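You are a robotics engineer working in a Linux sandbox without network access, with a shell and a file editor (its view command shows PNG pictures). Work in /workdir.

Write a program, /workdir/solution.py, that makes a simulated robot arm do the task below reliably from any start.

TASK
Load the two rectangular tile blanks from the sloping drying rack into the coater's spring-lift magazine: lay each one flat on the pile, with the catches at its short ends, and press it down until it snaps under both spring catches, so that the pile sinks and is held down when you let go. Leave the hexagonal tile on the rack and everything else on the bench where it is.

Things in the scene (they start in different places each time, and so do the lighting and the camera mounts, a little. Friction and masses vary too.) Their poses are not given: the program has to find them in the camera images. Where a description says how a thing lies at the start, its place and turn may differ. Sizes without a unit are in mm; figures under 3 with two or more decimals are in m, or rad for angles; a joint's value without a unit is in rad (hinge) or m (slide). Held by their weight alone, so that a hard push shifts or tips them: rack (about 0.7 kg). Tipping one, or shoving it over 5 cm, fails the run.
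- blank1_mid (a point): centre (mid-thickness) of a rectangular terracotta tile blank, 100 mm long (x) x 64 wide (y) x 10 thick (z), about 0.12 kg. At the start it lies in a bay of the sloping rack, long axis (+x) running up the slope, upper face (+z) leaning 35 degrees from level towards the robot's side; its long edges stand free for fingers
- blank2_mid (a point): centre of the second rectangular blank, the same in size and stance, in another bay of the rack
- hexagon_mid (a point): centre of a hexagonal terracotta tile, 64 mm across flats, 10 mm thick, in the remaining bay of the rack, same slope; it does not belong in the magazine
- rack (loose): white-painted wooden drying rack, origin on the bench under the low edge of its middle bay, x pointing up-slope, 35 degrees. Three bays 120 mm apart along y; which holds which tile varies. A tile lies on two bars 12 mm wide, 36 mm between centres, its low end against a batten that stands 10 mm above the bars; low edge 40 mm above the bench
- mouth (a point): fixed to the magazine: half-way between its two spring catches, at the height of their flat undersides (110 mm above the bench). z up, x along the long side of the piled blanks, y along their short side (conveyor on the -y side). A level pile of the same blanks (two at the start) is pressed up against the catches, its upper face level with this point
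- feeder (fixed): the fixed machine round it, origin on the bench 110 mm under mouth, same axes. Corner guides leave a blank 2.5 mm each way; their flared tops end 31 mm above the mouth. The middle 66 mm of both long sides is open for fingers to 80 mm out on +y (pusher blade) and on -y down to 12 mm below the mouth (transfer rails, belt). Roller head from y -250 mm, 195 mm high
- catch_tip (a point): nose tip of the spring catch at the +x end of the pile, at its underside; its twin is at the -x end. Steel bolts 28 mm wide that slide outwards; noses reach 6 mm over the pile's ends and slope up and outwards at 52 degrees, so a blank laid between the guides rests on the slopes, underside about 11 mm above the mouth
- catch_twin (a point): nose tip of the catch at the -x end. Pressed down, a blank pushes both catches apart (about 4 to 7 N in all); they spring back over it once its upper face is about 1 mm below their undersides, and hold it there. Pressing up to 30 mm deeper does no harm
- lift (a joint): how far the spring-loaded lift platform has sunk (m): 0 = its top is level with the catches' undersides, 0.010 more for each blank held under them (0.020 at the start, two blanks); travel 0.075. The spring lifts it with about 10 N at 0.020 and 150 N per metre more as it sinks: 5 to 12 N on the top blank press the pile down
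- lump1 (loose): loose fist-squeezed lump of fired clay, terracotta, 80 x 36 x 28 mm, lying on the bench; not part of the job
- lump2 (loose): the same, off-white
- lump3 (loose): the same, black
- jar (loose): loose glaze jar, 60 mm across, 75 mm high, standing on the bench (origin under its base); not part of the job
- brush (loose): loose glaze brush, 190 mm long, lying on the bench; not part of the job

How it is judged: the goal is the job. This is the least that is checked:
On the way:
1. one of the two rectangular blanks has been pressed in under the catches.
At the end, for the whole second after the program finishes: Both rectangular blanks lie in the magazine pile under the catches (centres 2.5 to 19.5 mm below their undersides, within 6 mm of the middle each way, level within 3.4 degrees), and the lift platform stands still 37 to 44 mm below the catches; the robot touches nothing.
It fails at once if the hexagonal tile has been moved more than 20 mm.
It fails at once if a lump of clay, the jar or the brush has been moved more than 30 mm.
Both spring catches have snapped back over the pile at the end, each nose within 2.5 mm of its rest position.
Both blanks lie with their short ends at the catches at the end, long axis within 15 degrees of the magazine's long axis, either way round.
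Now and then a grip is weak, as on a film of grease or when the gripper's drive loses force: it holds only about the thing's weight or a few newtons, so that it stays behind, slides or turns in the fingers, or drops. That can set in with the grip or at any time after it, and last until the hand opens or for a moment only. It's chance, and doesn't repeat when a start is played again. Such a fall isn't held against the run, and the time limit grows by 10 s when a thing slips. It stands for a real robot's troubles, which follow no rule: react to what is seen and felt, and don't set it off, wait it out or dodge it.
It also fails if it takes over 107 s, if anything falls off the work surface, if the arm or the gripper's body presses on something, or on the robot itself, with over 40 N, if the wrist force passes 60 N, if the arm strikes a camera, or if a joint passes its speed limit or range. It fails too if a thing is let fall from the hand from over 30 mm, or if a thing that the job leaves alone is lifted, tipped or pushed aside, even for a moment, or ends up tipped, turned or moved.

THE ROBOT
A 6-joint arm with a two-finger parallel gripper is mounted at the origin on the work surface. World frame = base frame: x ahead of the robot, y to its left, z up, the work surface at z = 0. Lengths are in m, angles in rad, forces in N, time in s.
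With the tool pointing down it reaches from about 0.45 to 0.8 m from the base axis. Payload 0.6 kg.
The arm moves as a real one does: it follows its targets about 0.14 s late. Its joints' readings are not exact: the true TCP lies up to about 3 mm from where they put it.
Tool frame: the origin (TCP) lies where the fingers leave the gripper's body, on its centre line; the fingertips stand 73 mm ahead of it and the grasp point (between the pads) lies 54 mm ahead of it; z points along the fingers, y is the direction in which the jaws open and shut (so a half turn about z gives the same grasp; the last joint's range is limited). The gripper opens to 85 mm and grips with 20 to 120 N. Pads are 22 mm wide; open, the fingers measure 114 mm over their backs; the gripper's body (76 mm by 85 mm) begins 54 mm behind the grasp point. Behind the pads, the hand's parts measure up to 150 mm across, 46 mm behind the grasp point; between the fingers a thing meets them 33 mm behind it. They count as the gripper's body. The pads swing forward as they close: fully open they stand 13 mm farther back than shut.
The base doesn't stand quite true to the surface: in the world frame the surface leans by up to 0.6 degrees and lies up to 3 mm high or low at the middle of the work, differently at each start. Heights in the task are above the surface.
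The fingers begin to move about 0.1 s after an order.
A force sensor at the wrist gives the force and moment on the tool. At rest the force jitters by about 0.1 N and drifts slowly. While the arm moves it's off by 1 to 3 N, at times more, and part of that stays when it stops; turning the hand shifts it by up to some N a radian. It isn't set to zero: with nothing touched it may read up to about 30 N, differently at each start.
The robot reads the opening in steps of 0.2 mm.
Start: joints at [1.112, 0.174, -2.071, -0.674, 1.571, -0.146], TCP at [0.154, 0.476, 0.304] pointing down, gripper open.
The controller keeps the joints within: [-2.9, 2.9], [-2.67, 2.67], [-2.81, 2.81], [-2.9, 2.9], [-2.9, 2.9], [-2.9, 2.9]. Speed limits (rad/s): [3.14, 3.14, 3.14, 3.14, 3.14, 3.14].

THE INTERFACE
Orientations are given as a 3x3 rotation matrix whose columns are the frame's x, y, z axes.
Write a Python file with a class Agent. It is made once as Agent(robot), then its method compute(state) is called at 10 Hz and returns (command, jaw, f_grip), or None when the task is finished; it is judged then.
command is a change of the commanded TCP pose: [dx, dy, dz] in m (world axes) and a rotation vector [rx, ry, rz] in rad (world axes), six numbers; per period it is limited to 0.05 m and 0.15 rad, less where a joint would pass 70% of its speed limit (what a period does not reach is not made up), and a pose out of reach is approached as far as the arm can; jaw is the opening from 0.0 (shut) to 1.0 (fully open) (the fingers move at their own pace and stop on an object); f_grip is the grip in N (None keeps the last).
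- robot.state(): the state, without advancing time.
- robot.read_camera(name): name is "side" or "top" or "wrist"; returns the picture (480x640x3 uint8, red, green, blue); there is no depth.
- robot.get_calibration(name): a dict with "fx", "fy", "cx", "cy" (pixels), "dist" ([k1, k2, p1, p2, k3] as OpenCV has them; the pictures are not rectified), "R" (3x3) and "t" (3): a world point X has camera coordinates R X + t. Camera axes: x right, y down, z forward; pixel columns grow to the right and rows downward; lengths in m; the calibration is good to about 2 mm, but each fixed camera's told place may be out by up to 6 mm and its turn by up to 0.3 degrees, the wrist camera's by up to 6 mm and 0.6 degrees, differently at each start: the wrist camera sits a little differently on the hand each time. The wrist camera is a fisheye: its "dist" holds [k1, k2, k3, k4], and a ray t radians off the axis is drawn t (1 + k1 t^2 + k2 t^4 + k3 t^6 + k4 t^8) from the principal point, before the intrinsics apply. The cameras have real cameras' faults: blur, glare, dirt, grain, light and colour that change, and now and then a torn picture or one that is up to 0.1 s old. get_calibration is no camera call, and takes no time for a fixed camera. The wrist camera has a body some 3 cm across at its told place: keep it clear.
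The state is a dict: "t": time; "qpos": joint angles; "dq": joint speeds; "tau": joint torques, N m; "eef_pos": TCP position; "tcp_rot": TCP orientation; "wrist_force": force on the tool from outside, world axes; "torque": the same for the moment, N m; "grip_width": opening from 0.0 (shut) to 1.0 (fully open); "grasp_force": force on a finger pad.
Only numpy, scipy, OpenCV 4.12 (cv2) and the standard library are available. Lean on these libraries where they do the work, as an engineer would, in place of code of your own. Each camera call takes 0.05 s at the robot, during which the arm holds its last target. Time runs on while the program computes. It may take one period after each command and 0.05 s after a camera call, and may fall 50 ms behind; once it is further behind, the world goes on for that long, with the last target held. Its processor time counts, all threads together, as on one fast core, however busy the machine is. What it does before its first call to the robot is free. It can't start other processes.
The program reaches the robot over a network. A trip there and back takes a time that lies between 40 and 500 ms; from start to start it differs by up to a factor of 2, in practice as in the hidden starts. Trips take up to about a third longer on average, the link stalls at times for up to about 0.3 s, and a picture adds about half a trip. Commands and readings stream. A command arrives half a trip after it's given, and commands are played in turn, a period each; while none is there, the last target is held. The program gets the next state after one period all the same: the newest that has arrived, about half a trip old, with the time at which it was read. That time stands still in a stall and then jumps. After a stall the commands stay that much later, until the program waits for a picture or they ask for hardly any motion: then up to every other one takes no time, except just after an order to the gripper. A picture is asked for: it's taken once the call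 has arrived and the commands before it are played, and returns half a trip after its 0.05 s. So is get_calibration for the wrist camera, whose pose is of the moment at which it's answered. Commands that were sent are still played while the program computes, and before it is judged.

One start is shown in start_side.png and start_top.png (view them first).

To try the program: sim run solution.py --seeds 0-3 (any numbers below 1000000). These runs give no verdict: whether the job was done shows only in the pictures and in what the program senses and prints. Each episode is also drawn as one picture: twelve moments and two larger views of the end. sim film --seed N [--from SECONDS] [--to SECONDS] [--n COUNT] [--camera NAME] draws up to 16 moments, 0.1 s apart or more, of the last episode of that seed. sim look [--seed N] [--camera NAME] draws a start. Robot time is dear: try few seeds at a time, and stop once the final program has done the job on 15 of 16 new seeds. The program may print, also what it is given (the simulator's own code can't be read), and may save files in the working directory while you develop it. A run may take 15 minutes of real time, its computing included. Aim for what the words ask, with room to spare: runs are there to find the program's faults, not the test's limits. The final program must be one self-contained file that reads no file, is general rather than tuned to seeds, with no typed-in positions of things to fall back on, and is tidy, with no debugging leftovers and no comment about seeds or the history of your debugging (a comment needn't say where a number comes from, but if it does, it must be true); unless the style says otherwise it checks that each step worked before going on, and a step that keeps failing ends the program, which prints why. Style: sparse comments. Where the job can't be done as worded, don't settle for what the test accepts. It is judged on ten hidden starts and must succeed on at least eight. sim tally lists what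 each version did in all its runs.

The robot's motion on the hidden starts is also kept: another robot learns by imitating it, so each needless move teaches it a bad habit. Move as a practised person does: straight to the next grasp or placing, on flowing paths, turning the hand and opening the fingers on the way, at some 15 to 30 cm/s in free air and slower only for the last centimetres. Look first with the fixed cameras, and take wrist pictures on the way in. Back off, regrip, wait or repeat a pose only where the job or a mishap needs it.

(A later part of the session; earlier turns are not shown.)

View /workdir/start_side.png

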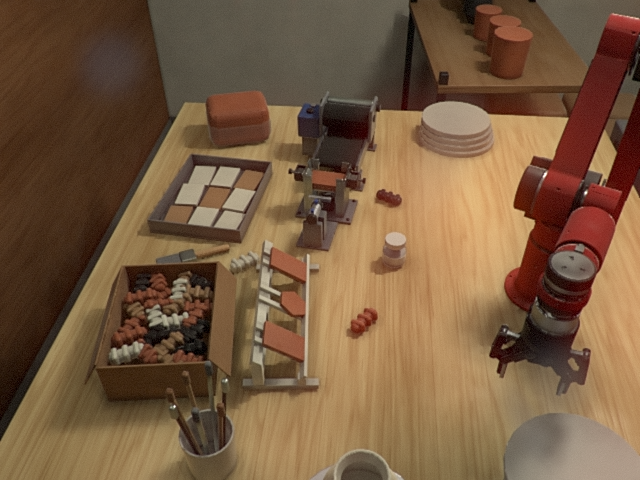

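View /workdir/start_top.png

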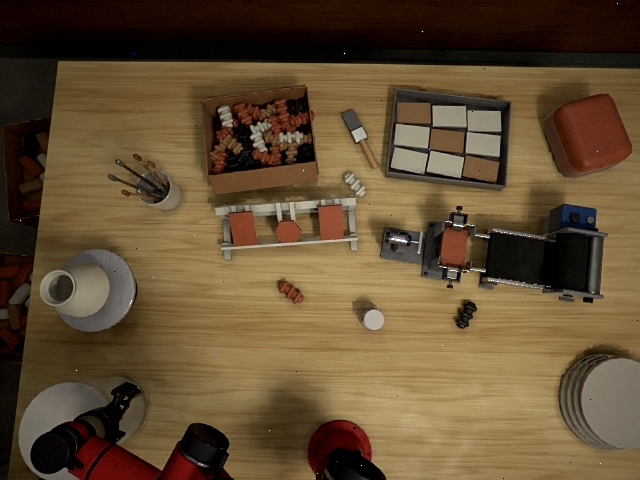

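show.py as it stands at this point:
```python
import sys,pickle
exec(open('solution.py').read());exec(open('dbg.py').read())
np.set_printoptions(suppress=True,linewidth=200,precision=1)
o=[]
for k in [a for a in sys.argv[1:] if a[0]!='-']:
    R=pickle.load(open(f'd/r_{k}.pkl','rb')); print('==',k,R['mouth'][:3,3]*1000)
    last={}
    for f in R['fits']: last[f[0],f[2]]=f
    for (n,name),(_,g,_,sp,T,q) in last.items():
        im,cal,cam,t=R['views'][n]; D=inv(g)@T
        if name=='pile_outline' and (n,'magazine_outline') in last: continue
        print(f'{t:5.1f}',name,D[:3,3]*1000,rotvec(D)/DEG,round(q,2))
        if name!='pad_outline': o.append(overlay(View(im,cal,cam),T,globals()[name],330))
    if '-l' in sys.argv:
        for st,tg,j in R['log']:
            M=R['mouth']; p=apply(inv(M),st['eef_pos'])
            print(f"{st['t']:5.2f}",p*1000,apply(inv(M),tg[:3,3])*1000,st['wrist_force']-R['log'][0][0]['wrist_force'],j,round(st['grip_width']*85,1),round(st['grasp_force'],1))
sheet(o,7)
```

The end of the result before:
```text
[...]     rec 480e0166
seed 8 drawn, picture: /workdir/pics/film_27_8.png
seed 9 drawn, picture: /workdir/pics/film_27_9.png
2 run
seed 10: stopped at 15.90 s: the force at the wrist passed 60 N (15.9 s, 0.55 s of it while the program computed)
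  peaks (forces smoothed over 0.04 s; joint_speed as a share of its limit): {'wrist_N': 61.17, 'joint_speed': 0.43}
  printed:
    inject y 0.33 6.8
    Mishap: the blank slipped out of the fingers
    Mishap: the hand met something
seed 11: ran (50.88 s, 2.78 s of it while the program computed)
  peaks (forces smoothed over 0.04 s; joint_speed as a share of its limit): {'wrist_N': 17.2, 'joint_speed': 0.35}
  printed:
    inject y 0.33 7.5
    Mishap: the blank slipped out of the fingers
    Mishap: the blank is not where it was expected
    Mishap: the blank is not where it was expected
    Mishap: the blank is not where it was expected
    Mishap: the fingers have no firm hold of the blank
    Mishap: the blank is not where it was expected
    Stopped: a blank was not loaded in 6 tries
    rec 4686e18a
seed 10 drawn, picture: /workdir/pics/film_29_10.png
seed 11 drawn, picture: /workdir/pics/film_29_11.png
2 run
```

```bash
cd /workdir; python3 show.py bdf718cc -l | awk '$1+0<18' | cut -c1-110; python3 show.py 4686e18a
```

View /workdir/pics/film_29_10.png

View /workdir/pics/film_29_11.png

View /workdir/pics/w.png

```text
== bdf718cc [ 407.9 -263.   111.6]
  0.0 pad_outline [-1.  -1.5 -1.3] [-0.  -0.   0.4] 0.91
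  3.7 blank_outline [ 0.9  3.1 -1.9] [-0.1 -0.4 -1.6] 1.0
  7.3 blank_outline [ 0.2 -0.4  0.1] [-0.1 -0.3 -0. ] 1.0
 10.6 blank_outline [ 0.6 -0.4 -0.1] [-0.1 -0.1 -0.1] 1.0
 16.0 held_outline [-0.  -0.1 -1.5] [0.  1.  0.1] 0.99
 16.0 magazine_outline [-0.4  0.   0.3] [-0.6 -0.4  0.1] 0.95
 0.00 [-202.6  751.3  187.2] [-198.8  753.6  191.9] [0. 0. 0.] 1.0 84.9 0.0
 1.33 [-202.6  751.3  187.2] [-192.7  749.1  190.4] [ 0.1 -0.1 -0.3] 1.0 84.9 0.0
 1.44 [-202.6  751.3  187.2] [-180.3  740.   187.4] [-0.1 -0.1 -0.1] 1.0 84.9 0.0
 1.53 [-201.4  751.5  188.1] [-163.9  728.   183.3] [-0.4  0.6 -0.5] 1.0 84.9 0.0
 1.64 [-196.   749.7  189.5] [-145.5  714.6  178.7] [-0.7  0.2 -0.2] 1.0 84.9 0.0
 1.73 [-188.5  744.7  188.1] [-127.1  701.4  174. ] [-0.8  0.6 -0.3] 1.0 84.9 0.0
 1.83 [-174.1  734.4  185.3] [-108.7  688.3  169.3] [-1.7  1.   0.3] 1.0 84.9 0.0
 1.94 [-156.1  721.5  180.9] [-90.3 675.4 164.4] [0.8 0.7 0.8] 1.0 84.9 0.0
 2.03 [-140.5  710.4  177.1] [-72.  662.6 159.5] [-1.1  0.8 -0.9] 1.0 84.9 0.0
 2.14 [-120.8  696.6  172.2] [-53.6 650.  154.6] [-0.7  0.4 -1.2] 1.0 84.9 0.0
 2.20 [-110.1  689.1  169.5] [-35.2 637.5 149.6] [-0.9  0.5 -0.3] 1.0 84.9 0.0
 2.20 [-110.1  689.1  169.5] [-16.7 625.2 144.5] [-0.9  0.5 -0.3] 1.0 84.9 0.0
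 2.44 [-65.8 658.4 157.9] [  1.8 613.  139.4] [ 0.5  1.4 -1. ] 1.0 84.9 0.0
 2.53 [-57.1 651.4 154.1] [ 20.4 601.  134.2] [-0.3  0.9 -1.7] 1.0 84.9 0.0
 2.64 [-48.9 647.2 154.6] [ 39.1 589.1 129. ] [-2.2  2.  -1.6] 1.0 84.9 0.0
 2.74 [-33.8 637.3 150.4] [ 57.8 577.3 123.8] [-4.   2.  -2.4] 1.0 84.9 0.0
 2.83 [-17.5 626.5 145.6] [ 76.7 565.7 118.5] [-0.4  0.9 -0.8] 1.0 84.9 0.0
 2.93 [  0.4 614.2 139.7] [ 95.6 554.2 113.2] [-1.5  0.9 -2.5] 1.0 84.9 0.0
 3.03 [ 19.1 602.2 134.7] [114.7 542.8 107.8] [-3.4  1.9 -0.9] 1.0 84.9 0.0
 3.13 [ 37.8 590.4 129.4] [131.8 532.7 103.1] [-2.5  2.  -1.5] 1.0 84.9 0.0
 3.23 [ 56.6 578.6 124.1] [144.6 525.3  99.5] [-1.9  3.3 -2.5] 1.0 84.9 0.0
 3.33 [ 75.5 567.  118.8] [151.1 521.5  97.7] [-0.5  3.  -1.8] 1.0 84.9 0.0
 3.43 [ 94.5 555.4 113.4] [153.3 520.3  97.1] [-3.   4.1 -1. ] 1.0 84.9 0.0
 3.54 [114.6 543.3 107.5] [153.3 520.3  97.1] [-1.7  4.  -3.4] 1.0 84.9 0.0
 3.63 [129.6 534.1 102.9] [153.3 520.3  97.1] [-1.6  3.6 -0.8] 1.0 84.9 0.0
 3.73 [142.1 526.4  99. ] [153.3 520.3  97.1] [-0.7  3.1 -1.5] 1.0 84.9 0.0
 3.83 [149.2 522.2  97.3] [153.5 520.4  95.3] [ 0.1  3.5 -2. ] 1.0 84.9 0.0
 4.22 [153.3 520.2  97.3] [154.2 520.5  89.8] [-1.4  4.2 -2.2] 1.0 84.9 0.0
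 4.32 [153.4 520.1  97.2] [155.6 520.8  78.7] [-1.3  4.  -2. ] 1.0 84.9 0.0
 4.42 [153.7 520.1  96.4] [157.5 521.2  64.4] [-1.1  4.  -1.7] 1.0 84.9 0.0
 4.53 [154.3 520.2  92.7] [160.2 521.3  49.7] [-1.5  3.8 -1.8] 1.0 84.9 0.0
 4.62 [155.4 520.4  85.4] [163.7 521.1  37.5] [-0.8  4.2 -0.7] 1.0 84.9 0.0
 4.72 [157.1 520.7  72. ] [167.9 520.4  28. ] [-1.5  4.  -2.6] 1.0 84.9 0.0
 4.82 [159.1 520.9  58.8] [172.2 519.5  21. ] [-1.   4.7 -1.9] 1.0 84.9 0.0
 4.92 [161.9 520.8  45. ] [175.5 518.8  16.3] [-1.3  4.8 -2. ] 1.0 84.9 0.0
 5.03 [165.8 520.2  32.8] [177.2 518.5  13.9] [-1.3  3.5 -2.1] 1.0 84.9 0.0
 5.12 [169.9 519.4  24.3] [177.7 518.3  13.1] [-1.7  4.1 -2.4] 1.0 84.9 0.0
 5.22 [173.7 518.6  18.8] [177.7 518.3  13.1] [-0.4  4.3 -2. ] 0.0 84.9 0.0
 5.33 [176.2 518.1  15.4] [177.7 518.3  13.1] [-1.2  4.1 -2.3] 0.0 84.9 0.0
 5.42 [177.5 517.9  13.9] [177.7 518.3  13.1] [-1.1  3.9 -2.2] 0.0 84.9 0.0
 5.53 [177.9 517.9  13.5] [177.7 518.3  13.1] [-1.1  3.7 -1.8] 0.0 76.1 0.0
 5.62 [178.  518.2  13.5] [177.7 518.3  13.1] [-4.6  8.2 -0.4] 0.0 63.6 1.9
 5.72 [178.2 518.3  13.9] [176.9 518.5  14.2] [-2.8  4.3 -0.3] 0.0 62.0 54.9
 5.83 [178.2 518.3  13.9] [174.6 519.   17.7] [-2.6  4.5  0.8] 0.0 62.0 54.9
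 5.92 [178.2 518.3  13.9] [170.6 519.9  26.4] [-2.6  4.5  0.6] 0.0 62.0 54.9
 6.02 [177.8 517.7  12.8] [166.7 520.7  40.9] [-0.8  3.4 -2. ] 0.0 67.0 0.0
 6.12 [176.1 517.5  14.2] [163.7 520.1  60.6] [-0.8  3.8 -2.3] 0.0 67.2 0.0
 6.22 [173.5 518.   19.7] [160.3 515.4  79.9] [-1.7  4.3 -2.4] 0.0 67.2 0.0
 6.33 [169.6 519.3  31.6] [154.3 504.3  94. ] [-0.6  5.3 -2.7] 0.0 67.2 0.0
 6.42 [166.5 519.7  46.3] [144.8 486.7 101.2] [-0.9  3.9 -2.5] 0.0 60.2 0.0
 6.52 [163.3 518.   65.7] [145.4 488.7 100.9] [-0.6  3.9 -1.7] 1.0 45.5 0.0
 6.62 [158.8 511.7  83.5] [147.1 494.8 100. ] [-0.1  6.5 -1.3] 1.0 30.3 0.0
 6.72 [151.9 499.   96.1] [149.9 505.   98.4] [-0.6  3.3 -1.4] 1.0 15.4 0.0
 6.82 [147.6 490.  101.4] [152.8 515.1  96.9] [-1.6  2.6 -1.1] 1.0 16.3 0.0
 6.92 [146.9 491.4 100.6] [154.5 521.2  96. ] [-1.6  3.3 -1.5] 1.0 32.2 0.0
 7.02 [148.6 497.9  99.6] [155.1 523.2  95.7] [-1.1  3.9 -1.8] 1.0 45.9 0.0
 7.12 [151.2 508.4  97.5] [155.1 523.2  95.7] [-1.   4.4 -2.2] 1.0 61.8 0.0
 7.22 [153.  516.2  96.1] [155.1 523.2  95.7] [-2.3  4.4 -2.3] 1.0 74.5 0.0
 7.33 [154.4 521.2  95.4] [155.1 523.2  95.7] [-0.7  4.1 -2.6] 1.0 84.9 0.0
 7.42 [155.  522.4  95.4] [155.2 523.2  93.8] [-1.3  4.  -2.2] 1.0 84.9 0.0
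 7.77 [155.4 522.6  95.6] [155.7 523.1  88.4] [-1.1  4.  -1.6] 1.0 84.9 0.0
 7.88 [155.4 522.7  95.6] [156.7 522.8  77.4] [-1.3  4.  -1.6] 1.0 84.9 0.0
 7.97 [155.5 522.7  94.4] [158.3 522.4  63.3] [-1.3  3.9 -1.6] 1.0 84.9 0.0
 8.07 [155.9 522.9  91. ] [160.5 521.8  48.9] [-1.   4.2 -1.8] 1.0 84.9 0.0
 8.18 [156.5 523.1  83. ] [163.7 521.1  37.1] [-2.   3.7 -1.8] 1.0 84.9 0.0
 8.27 [157.5 522.9  73.5] [167.8 520.2  27.8] [-1.   4.  -1.2] 1.0 84.9 0.0
 8.37 [159.1 522.5  60. ] [172.  519.2  21. ] [-1.4  4.5 -2.5] 1.0 84.9 0.0
 8.47 [161.6 521.6  45.2] [175.3 518.5  16.3] [-0.5  4.5 -3. ] 1.0 84.9 0.0
 8.57 [164.6 520.9  34.7] [177.  518.1  13.9] [-1.7  4.  -2.6] 1.0 84.9 0.0
 8.67 [168.5 519.9  25.8] [177.5 518.   13.1] [-0.9  4.3 -2.7] 1.0 84.9 0.0
 8.78 [172.8 518.8  19.5] [177.5 518.   13.1] [-1.3  4.6 -2.2] 0.0 84.9 0.0
 8.88 [175.6 518.1  15.8] [177.5 518.   13.1] [-0.6  4.4 -2.2] 0.0 84.9 0.0
 8.97 [177.1 517.7  14.1] [177.5 518.   13.1] [-0.7  4.  -2.1] 0.0 84.9 0.0
 9.07 [177.6 517.7  13.6] [177.5 518.   13.1] [-1.   4.2 -2. ] 0.0 79.5 0.0
 9.17 [177.8 517.7  13.5] [177.5 518.   13.1] [-1.1  4.  -1.8] 0.0 65.9 0.0
 9.27 [177.9 517.9  13.9] [176.7 518.2  14.3] [-1.8  4.8  0.5] 0.0 62.0 54.5
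 9.37 [178. 518.  14.] [174.3 518.7  17.7] [-2.3  4.1 -0.3] 0.0 62.0 54.5
 9.47 [178.  517.9  13.7] [170.4 519.6  26.4] [-0.2  4.9 -2.2] 0.0 63.2 16.7
 9.55 [177.9 517.7  13.4] [166.4 520.5  40.9] [-0.5  4.6 -1.6] 0.0 63.4 8.9
 9.67 [176.4 517.1  13.9] [163.4 519.8  60.6] [-0.5  3.7 -2.8] 0.0 63.4 7.5
 9.78 [173.2 517.7  19.5] [160.  515.1  79.7] [-1.5  4.  -2.1] 0.0 63.2 0.8
 9.87 [169.9 518.8  29.4] [159.4 516.   81.5] [-1.3  3.8 -2. ] 1.0 49.8 0.0
 9.97 [166.2 519.4  46.3] [158.2 517.7  85. ] [-1.2  3.8 -2.9] 1.0 33.1 0.0
10.07 [163.3 518.   64. ] [156.5 520.4  90.3] [-1.3  4.1 -1.9] 1.0 18.5 0.0
10.18 [161.3 516.2  79.6] [155.3 522.1  93.9] [-1.6  3.8 -0.4] 1.0 17.6 0.0
10.27 [159.6 516.2  82. ] [154.7 523.   95.6] [-0.9  4.2 -2.1] 1.0 31.2 0.0
10.37 [158.1 517.7  85.4] [154.7 523.   95.6] [-0.4  4.1 -2.5] 1.0 46.0 0.0
10.47 [156.7 520.1  90.2] [154.7 523.   95.6] [-1.3  4.4 -2.4] 1.0 60.7 0.0
10.57 [155.6 521.8  93.7] [154.7 523.   95.6] [-1.3  3.9 -1.8] 1.0 75.8 0.0
10.67 [155.2 522.5  95. ] [154.9 523.   93.8] [-1.1  4.6 -1.6] 1.0 84.9 0.0
11.02 [155.  522.5  95.3] [155.5 522.8  88.4] [-0.9  4.4 -2. ] 1.0 84.9 0.0
11.02 [155.  522.5  95.3] [156.6 522.5  77.4] [-0.9  4.4 -2. ] 1.0 84.9 0.0
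11.23 [155.  522.5  95.1] [158.3 522.1  63.4] [-1.1  4.2 -1.5] 1.0 84.9 0.0
11.33 [154.8 522.4  93.8] [160.7 521.6  49. ] [-1.1  3.9 -2.1] 1.0 84.9 0.0
11.43 [155.3 522.7  93.3] [163.9 520.8  37.1] [-1.4  4.4 -1.3] 1.0 84.9 0.0
11.53 [155.9 522.9  88.7] [168.1 519.8  27.9] [-0.2  4.  -1.4] 1.0 84.9 0.0
11.64 [157.1 522.7  76.3] [172.3 518.9  21.1] [-0.9  3.8 -2.2] 1.0 84.9 0.0
11.74 [158.8 522.2  62.6] [175.7 518.2  16.4] [-0.9  4.  -1.5] 1.0 84.9 0.0
11.83 [160.8 521.6  49.7] [177.3 517.8  14. ] [-1.4  3.6 -2. ] 1.0 84.9 0.0
11.93 [163.6 520.8  38.5] [177.9 517.7  13.3] [-1.   4.1 -2.2] 1.0 84.9 0.0
12.04 [168.1 519.7  27.3] [177.9 517.7  13.3] [-0.6  4.2 -2.9] 0.0 84.9 0.0
12.14 [172.2 518.7  20.9] [177.9 517.7  13.3] [-1.7  4.3 -2.1] 0.0 84.9 0.0
12.23 [175.1 517.9  17. ] [177.9 517.7  13.3] [-0.9  3.9 -2.3] 0.0 84.9 0.0
12.32 [176.9 517.5  14.8] [177.9 517.7  13.3] [-1.1  4.6 -2.1] 0.0 84.9 0.0
12.43 [177.9 517.3  13.8] [177.9 517.7  13.3] [-0.9  3.9 -2. ] 0.0 82.6 0.0
12.54 [178.1 517.3  13.6] [177.9 517.7  13.3] [-1.3  4.  -2. ] 0.0 68.3 0.0
12.63 [178.3 517.7  14.1] [177.1 517.9  14.4] [-2.7  5.9  0.3] 0.0 62.0 54.5
12.74 [178.3 517.6  14.1] [174.7 518.4  17.8] [-2.3  4.6 -0. ] 0.0 62.0 54.4
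12.83 [178.3 517.6  14.1] [170.7 519.3  26.5] [-2.5  4.5  0.8] 0.0 62.0 54.5
12.93 [178.3 517.6  14.1] [166.7 520.2  41. ] [-3.3  4.8  1.6] 0.0 62.0 54.6
13.04 [178.3 517.6  14.1] [163.7 519.5  60.6] [-2.9  4.9  2. ] 0.0 62.0 54.6
13.14 [177.6 516.5  14.3] [160.3 514.8  79.7] [ 2.6  4.1 -2. ] 0.0 62.0 54.0
13.24 [174.5 516.5  17.2] [154.2 503.6  93.8] [ 0.9  3.  -3.5] 0.0 62.0 54.0
13.32 [170.8 518.   23.8] [144.7 486.  101. ] [-1.3  5.3 -4.1] 0.0 62.0 54.0
13.43 [167.  519.1  39.1] [133.1 464.6 103.8] [-1.5  4.1 -3.8] 0.0 62.0 54.0
13.53 [163.9 518.3  57.8] [120.8 441.8 105.2] [ 0.2  2.9 -3.4] 0.0 62.0 54.0
13.63 [159.9 514.2  76.6] [108.6 419.  106.6] [-0.1  4.7 -2.2] 0.0 62.0 54.0
13.73 [153.9 503.4  91.2] [ 96.3 396.2 107.9] [-1.6  5.1 -2.8] 0.0 62.0 54.0
13.84 [144.1 485.   99.3] [ 84.1 373.5 109.1] [-0.7  4.7 -1.6] 0.0 62.0 54.0
13.93 [135.  467.7 102.4] [ 71.9 350.7 110.3] [-0.9  5.1 -2.6] 0.0 62.0 54.0
14.04 [121.2 441.5 104.6] [ 59.8 328.  111.5] [-2.   4.9 -3.6] 0.0 62.0 54.0
14.14 [109.1 418.7 106.2] [ 47.6 305.3 112.7] [-2.4  3.4 -3.3] 0.0 62.0 54.0
14.24 [ 97.  395.9 107.7] [ 35.5 282.6 113.8] [ 0.   3.8 -2.6] 0.0 62.0 54.0
14.33 [ 85.9 375.  109. ] [ 23.4 259.9 114.8] [-0.5  4.5 -1.8] 0.0 62.0 54.0
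14.43 [ 74.8 354.1 110.3] [ 11.3 237.3 115.8] [-0.6  3.3 -2.9] 0.0 62.0 54.0
14.53 [ 61.8 329.4 112.2] [ -0.8 214.6 116.8] [-1.   4.5 -1.8] 0.0 62.0 54.0
14.63 [ 49.7 306.6 113.3] [-12.8 192.  117.7] [-1.3  3.7 -3. ] 0.0 62.0 54.0
14.74 [ 36.6 282.  114.6] [-24.9 169.3 118.6] [-0.9  3.9 -2.8] 0.0 62.0 54.0
14.84 [ 24.4 259.3 115.7] [-36.9 146.7 119.4] [-2.3  3.6 -3.4] 0.0 62.0 54.0
14.93 [ 13.2 238.5 116.6] [-48.9 124.1 120.2] [-1.4  3.6 -2.4] 0.0 62.0 54.0
15.03 [  1.1 215.9 117.5] [-60.9 101.6 120.9] [-1.3  3.5 -1.4] 0.0 62.0 54.0
15.12 [-10.1 195.3 118.3] [-72.9  79.  121.6] [-0.9  4.2 -3.6] 0.0 62.0 54.0
15.23 [-23.9 171.3 118.7] [-84.9  56.5 122.2] [-1.9  3.8 -2.9] 0.0 62.0 54.0
15.34 [-37.  147.2 119.5] [-95.6  36.4 122.7] [-1.4  5.2 -2.2] 0.0 62.0 54.0
15.44 [-49.1 124.9 120.1] [-103.6   21.4  123.1] [-2.1  3.8 -1.2] 0.0 62.0 54.0
15.53 [-60.1 104.5 120.6] [-107.6   13.9  123.3] [-1.3  5.1 -0.6] 0.0 62.0 54.0
15.62 [-71.1  84.1 121.2] [-108.9   11.4  123.4] [-0.3  4.2 -0.4] 0.0 62.0 54.0
15.73 [-83.9  60.4 121.8] [-108.9   11.4  123.4] [-1.   2.3 -1.7] 0.0 62.0 54.0
15.84 [-95.1  39.6 122.4] [-108.9   11.4  123.4] [-1.8  2.3 -1.7] 0.0 62.0 54.0
15.94 [-102.9   25.5  122.8] [-108.9   11.4  123.4] [-0.9  2.5 -1. ] 0.0 62.0 54.0
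16.04 [-107.    17.3  123.5] [-108.9   11.4  123.4] [-1.9  2.4 -0.9] 0.0 62.0 54.0
16.13 [-108.3   13.6  123.6] [-106.9   11.2  123.3] [-1.4  2.9 -1.4] 0.0 62.0 54.0
16.62 [-108.6   11.2  123.2] [-100.8   10.6  123.3] [-1.4  3.3 -1.3] 0.0 62.0 54.0
16.72 [-108.6   11.1  123.2] [-88.7   9.4 123.2] [-1.5  3.6 -1.3] 0.0 62.0 54.0
16.82 [-108.    10.7  123.2] [-72.5   7.8 123.1] [-1.8  3.3 -1. ] 0.0 62.0 54.0
16.93 [-104.1   10.2  123.1] [-54.3   6.  122.9] [-1.9  3.7 -0.8] 0.0 62.0 54.0
17.02 [-95.4   9.3 123.1] [-36.5   4.2 122.6] [-2.2  3.1 -0.5] 0.0 62.0 54.0
17.12 [-83.3   8.  123. ] [-21.1   2.7 121.4] [-1.8  4.3 -0.6] 0.0 62.0 54.0
17.23 [-65.6   6.3 122.7] [-10.1   1.6 118.6] [-1.8  3.4 -0.1] 0.0 62.0 54.0
17.32 [-48.1   4.6 122.3] [ -4.8   1.1 113.8] [-1.1  3.4 -0.6] 0.0 62.0 54.0
17.42 [-32.8   3.1 121.6] [ -3.2   0.9 108.1] [ 0.2  3.3 -0.1] 0.0 62.0 54.0
17.52 [-17.9   1.8 119.6] [ -3.2   0.9 102.5] [-0.4  2.4 -1.4] 0.0 62.0 54.0
17.60 [-11.2   1.4 117. ] [-3.2  0.9 97.7] [-1.6  3.  -1.2] 0.0 62.0 54.0
17.60 [-11.2   1.4 117. ] [-3.2  0.9 93.6] [-1.6  3.  -1.2] 0.0 62.0 54.0
17.82 [ -3.5   0.4 106.5] [-3.2  0.9 89.7] [-1.   3.9 -2. ] 0.0 62.0 54.0
17.92 [ -3.    0.1 102.8] [-3.2  0.9 85.8] [-1.4  3.  -1.6] 0.0 62.0 54.0
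== 4686e18a [ 584. -208.  110.]
  0.0 pad_outline [-4.5  2.3  1.9] [-0.  -0.   0.4] 0.91
  4.2 blank_outline [-3.8 -0.8 -2.8] [ 0.2 -0.8  2.2] 1.0
 16.0 blank_outline [ 9.  -5.1 42.5] [ 46.  -41.8  17.2] 0.26
 16.0 blank_outline [11.3 -6.  50.1] [ 46.8 -45.4  19.6] 0.33
 25.4 blank_outline [12.7 -2.4 61.1] [ 61.7 -37.9   2.7] 0.37
 25.4 blank_outline [12.7 -2.2 61.1] [ 61.6 -38.    2.9] 0.34
 33.9 blank_outline [ 1.1  0.7 21.9] [-13.8 -51.9 -14.3] 0.45
 33.9 blank_outline [-1.7 -5.5 20.2] [ 24.1 -41.4   6. ] 0.49
 42.2 blank_outline [ 2.9 -2.1 66.5] [  0.2 -32.4   7.8] 0.84
 48.2 blank_outline [ 18.  -14.3 -28.1] [ 17.6  27.5 -15. ] 0.4
 48.2 blank_outline [  9.2  -9.  -33.1] [ 11.6   8.5 -20.1] 0.25
```

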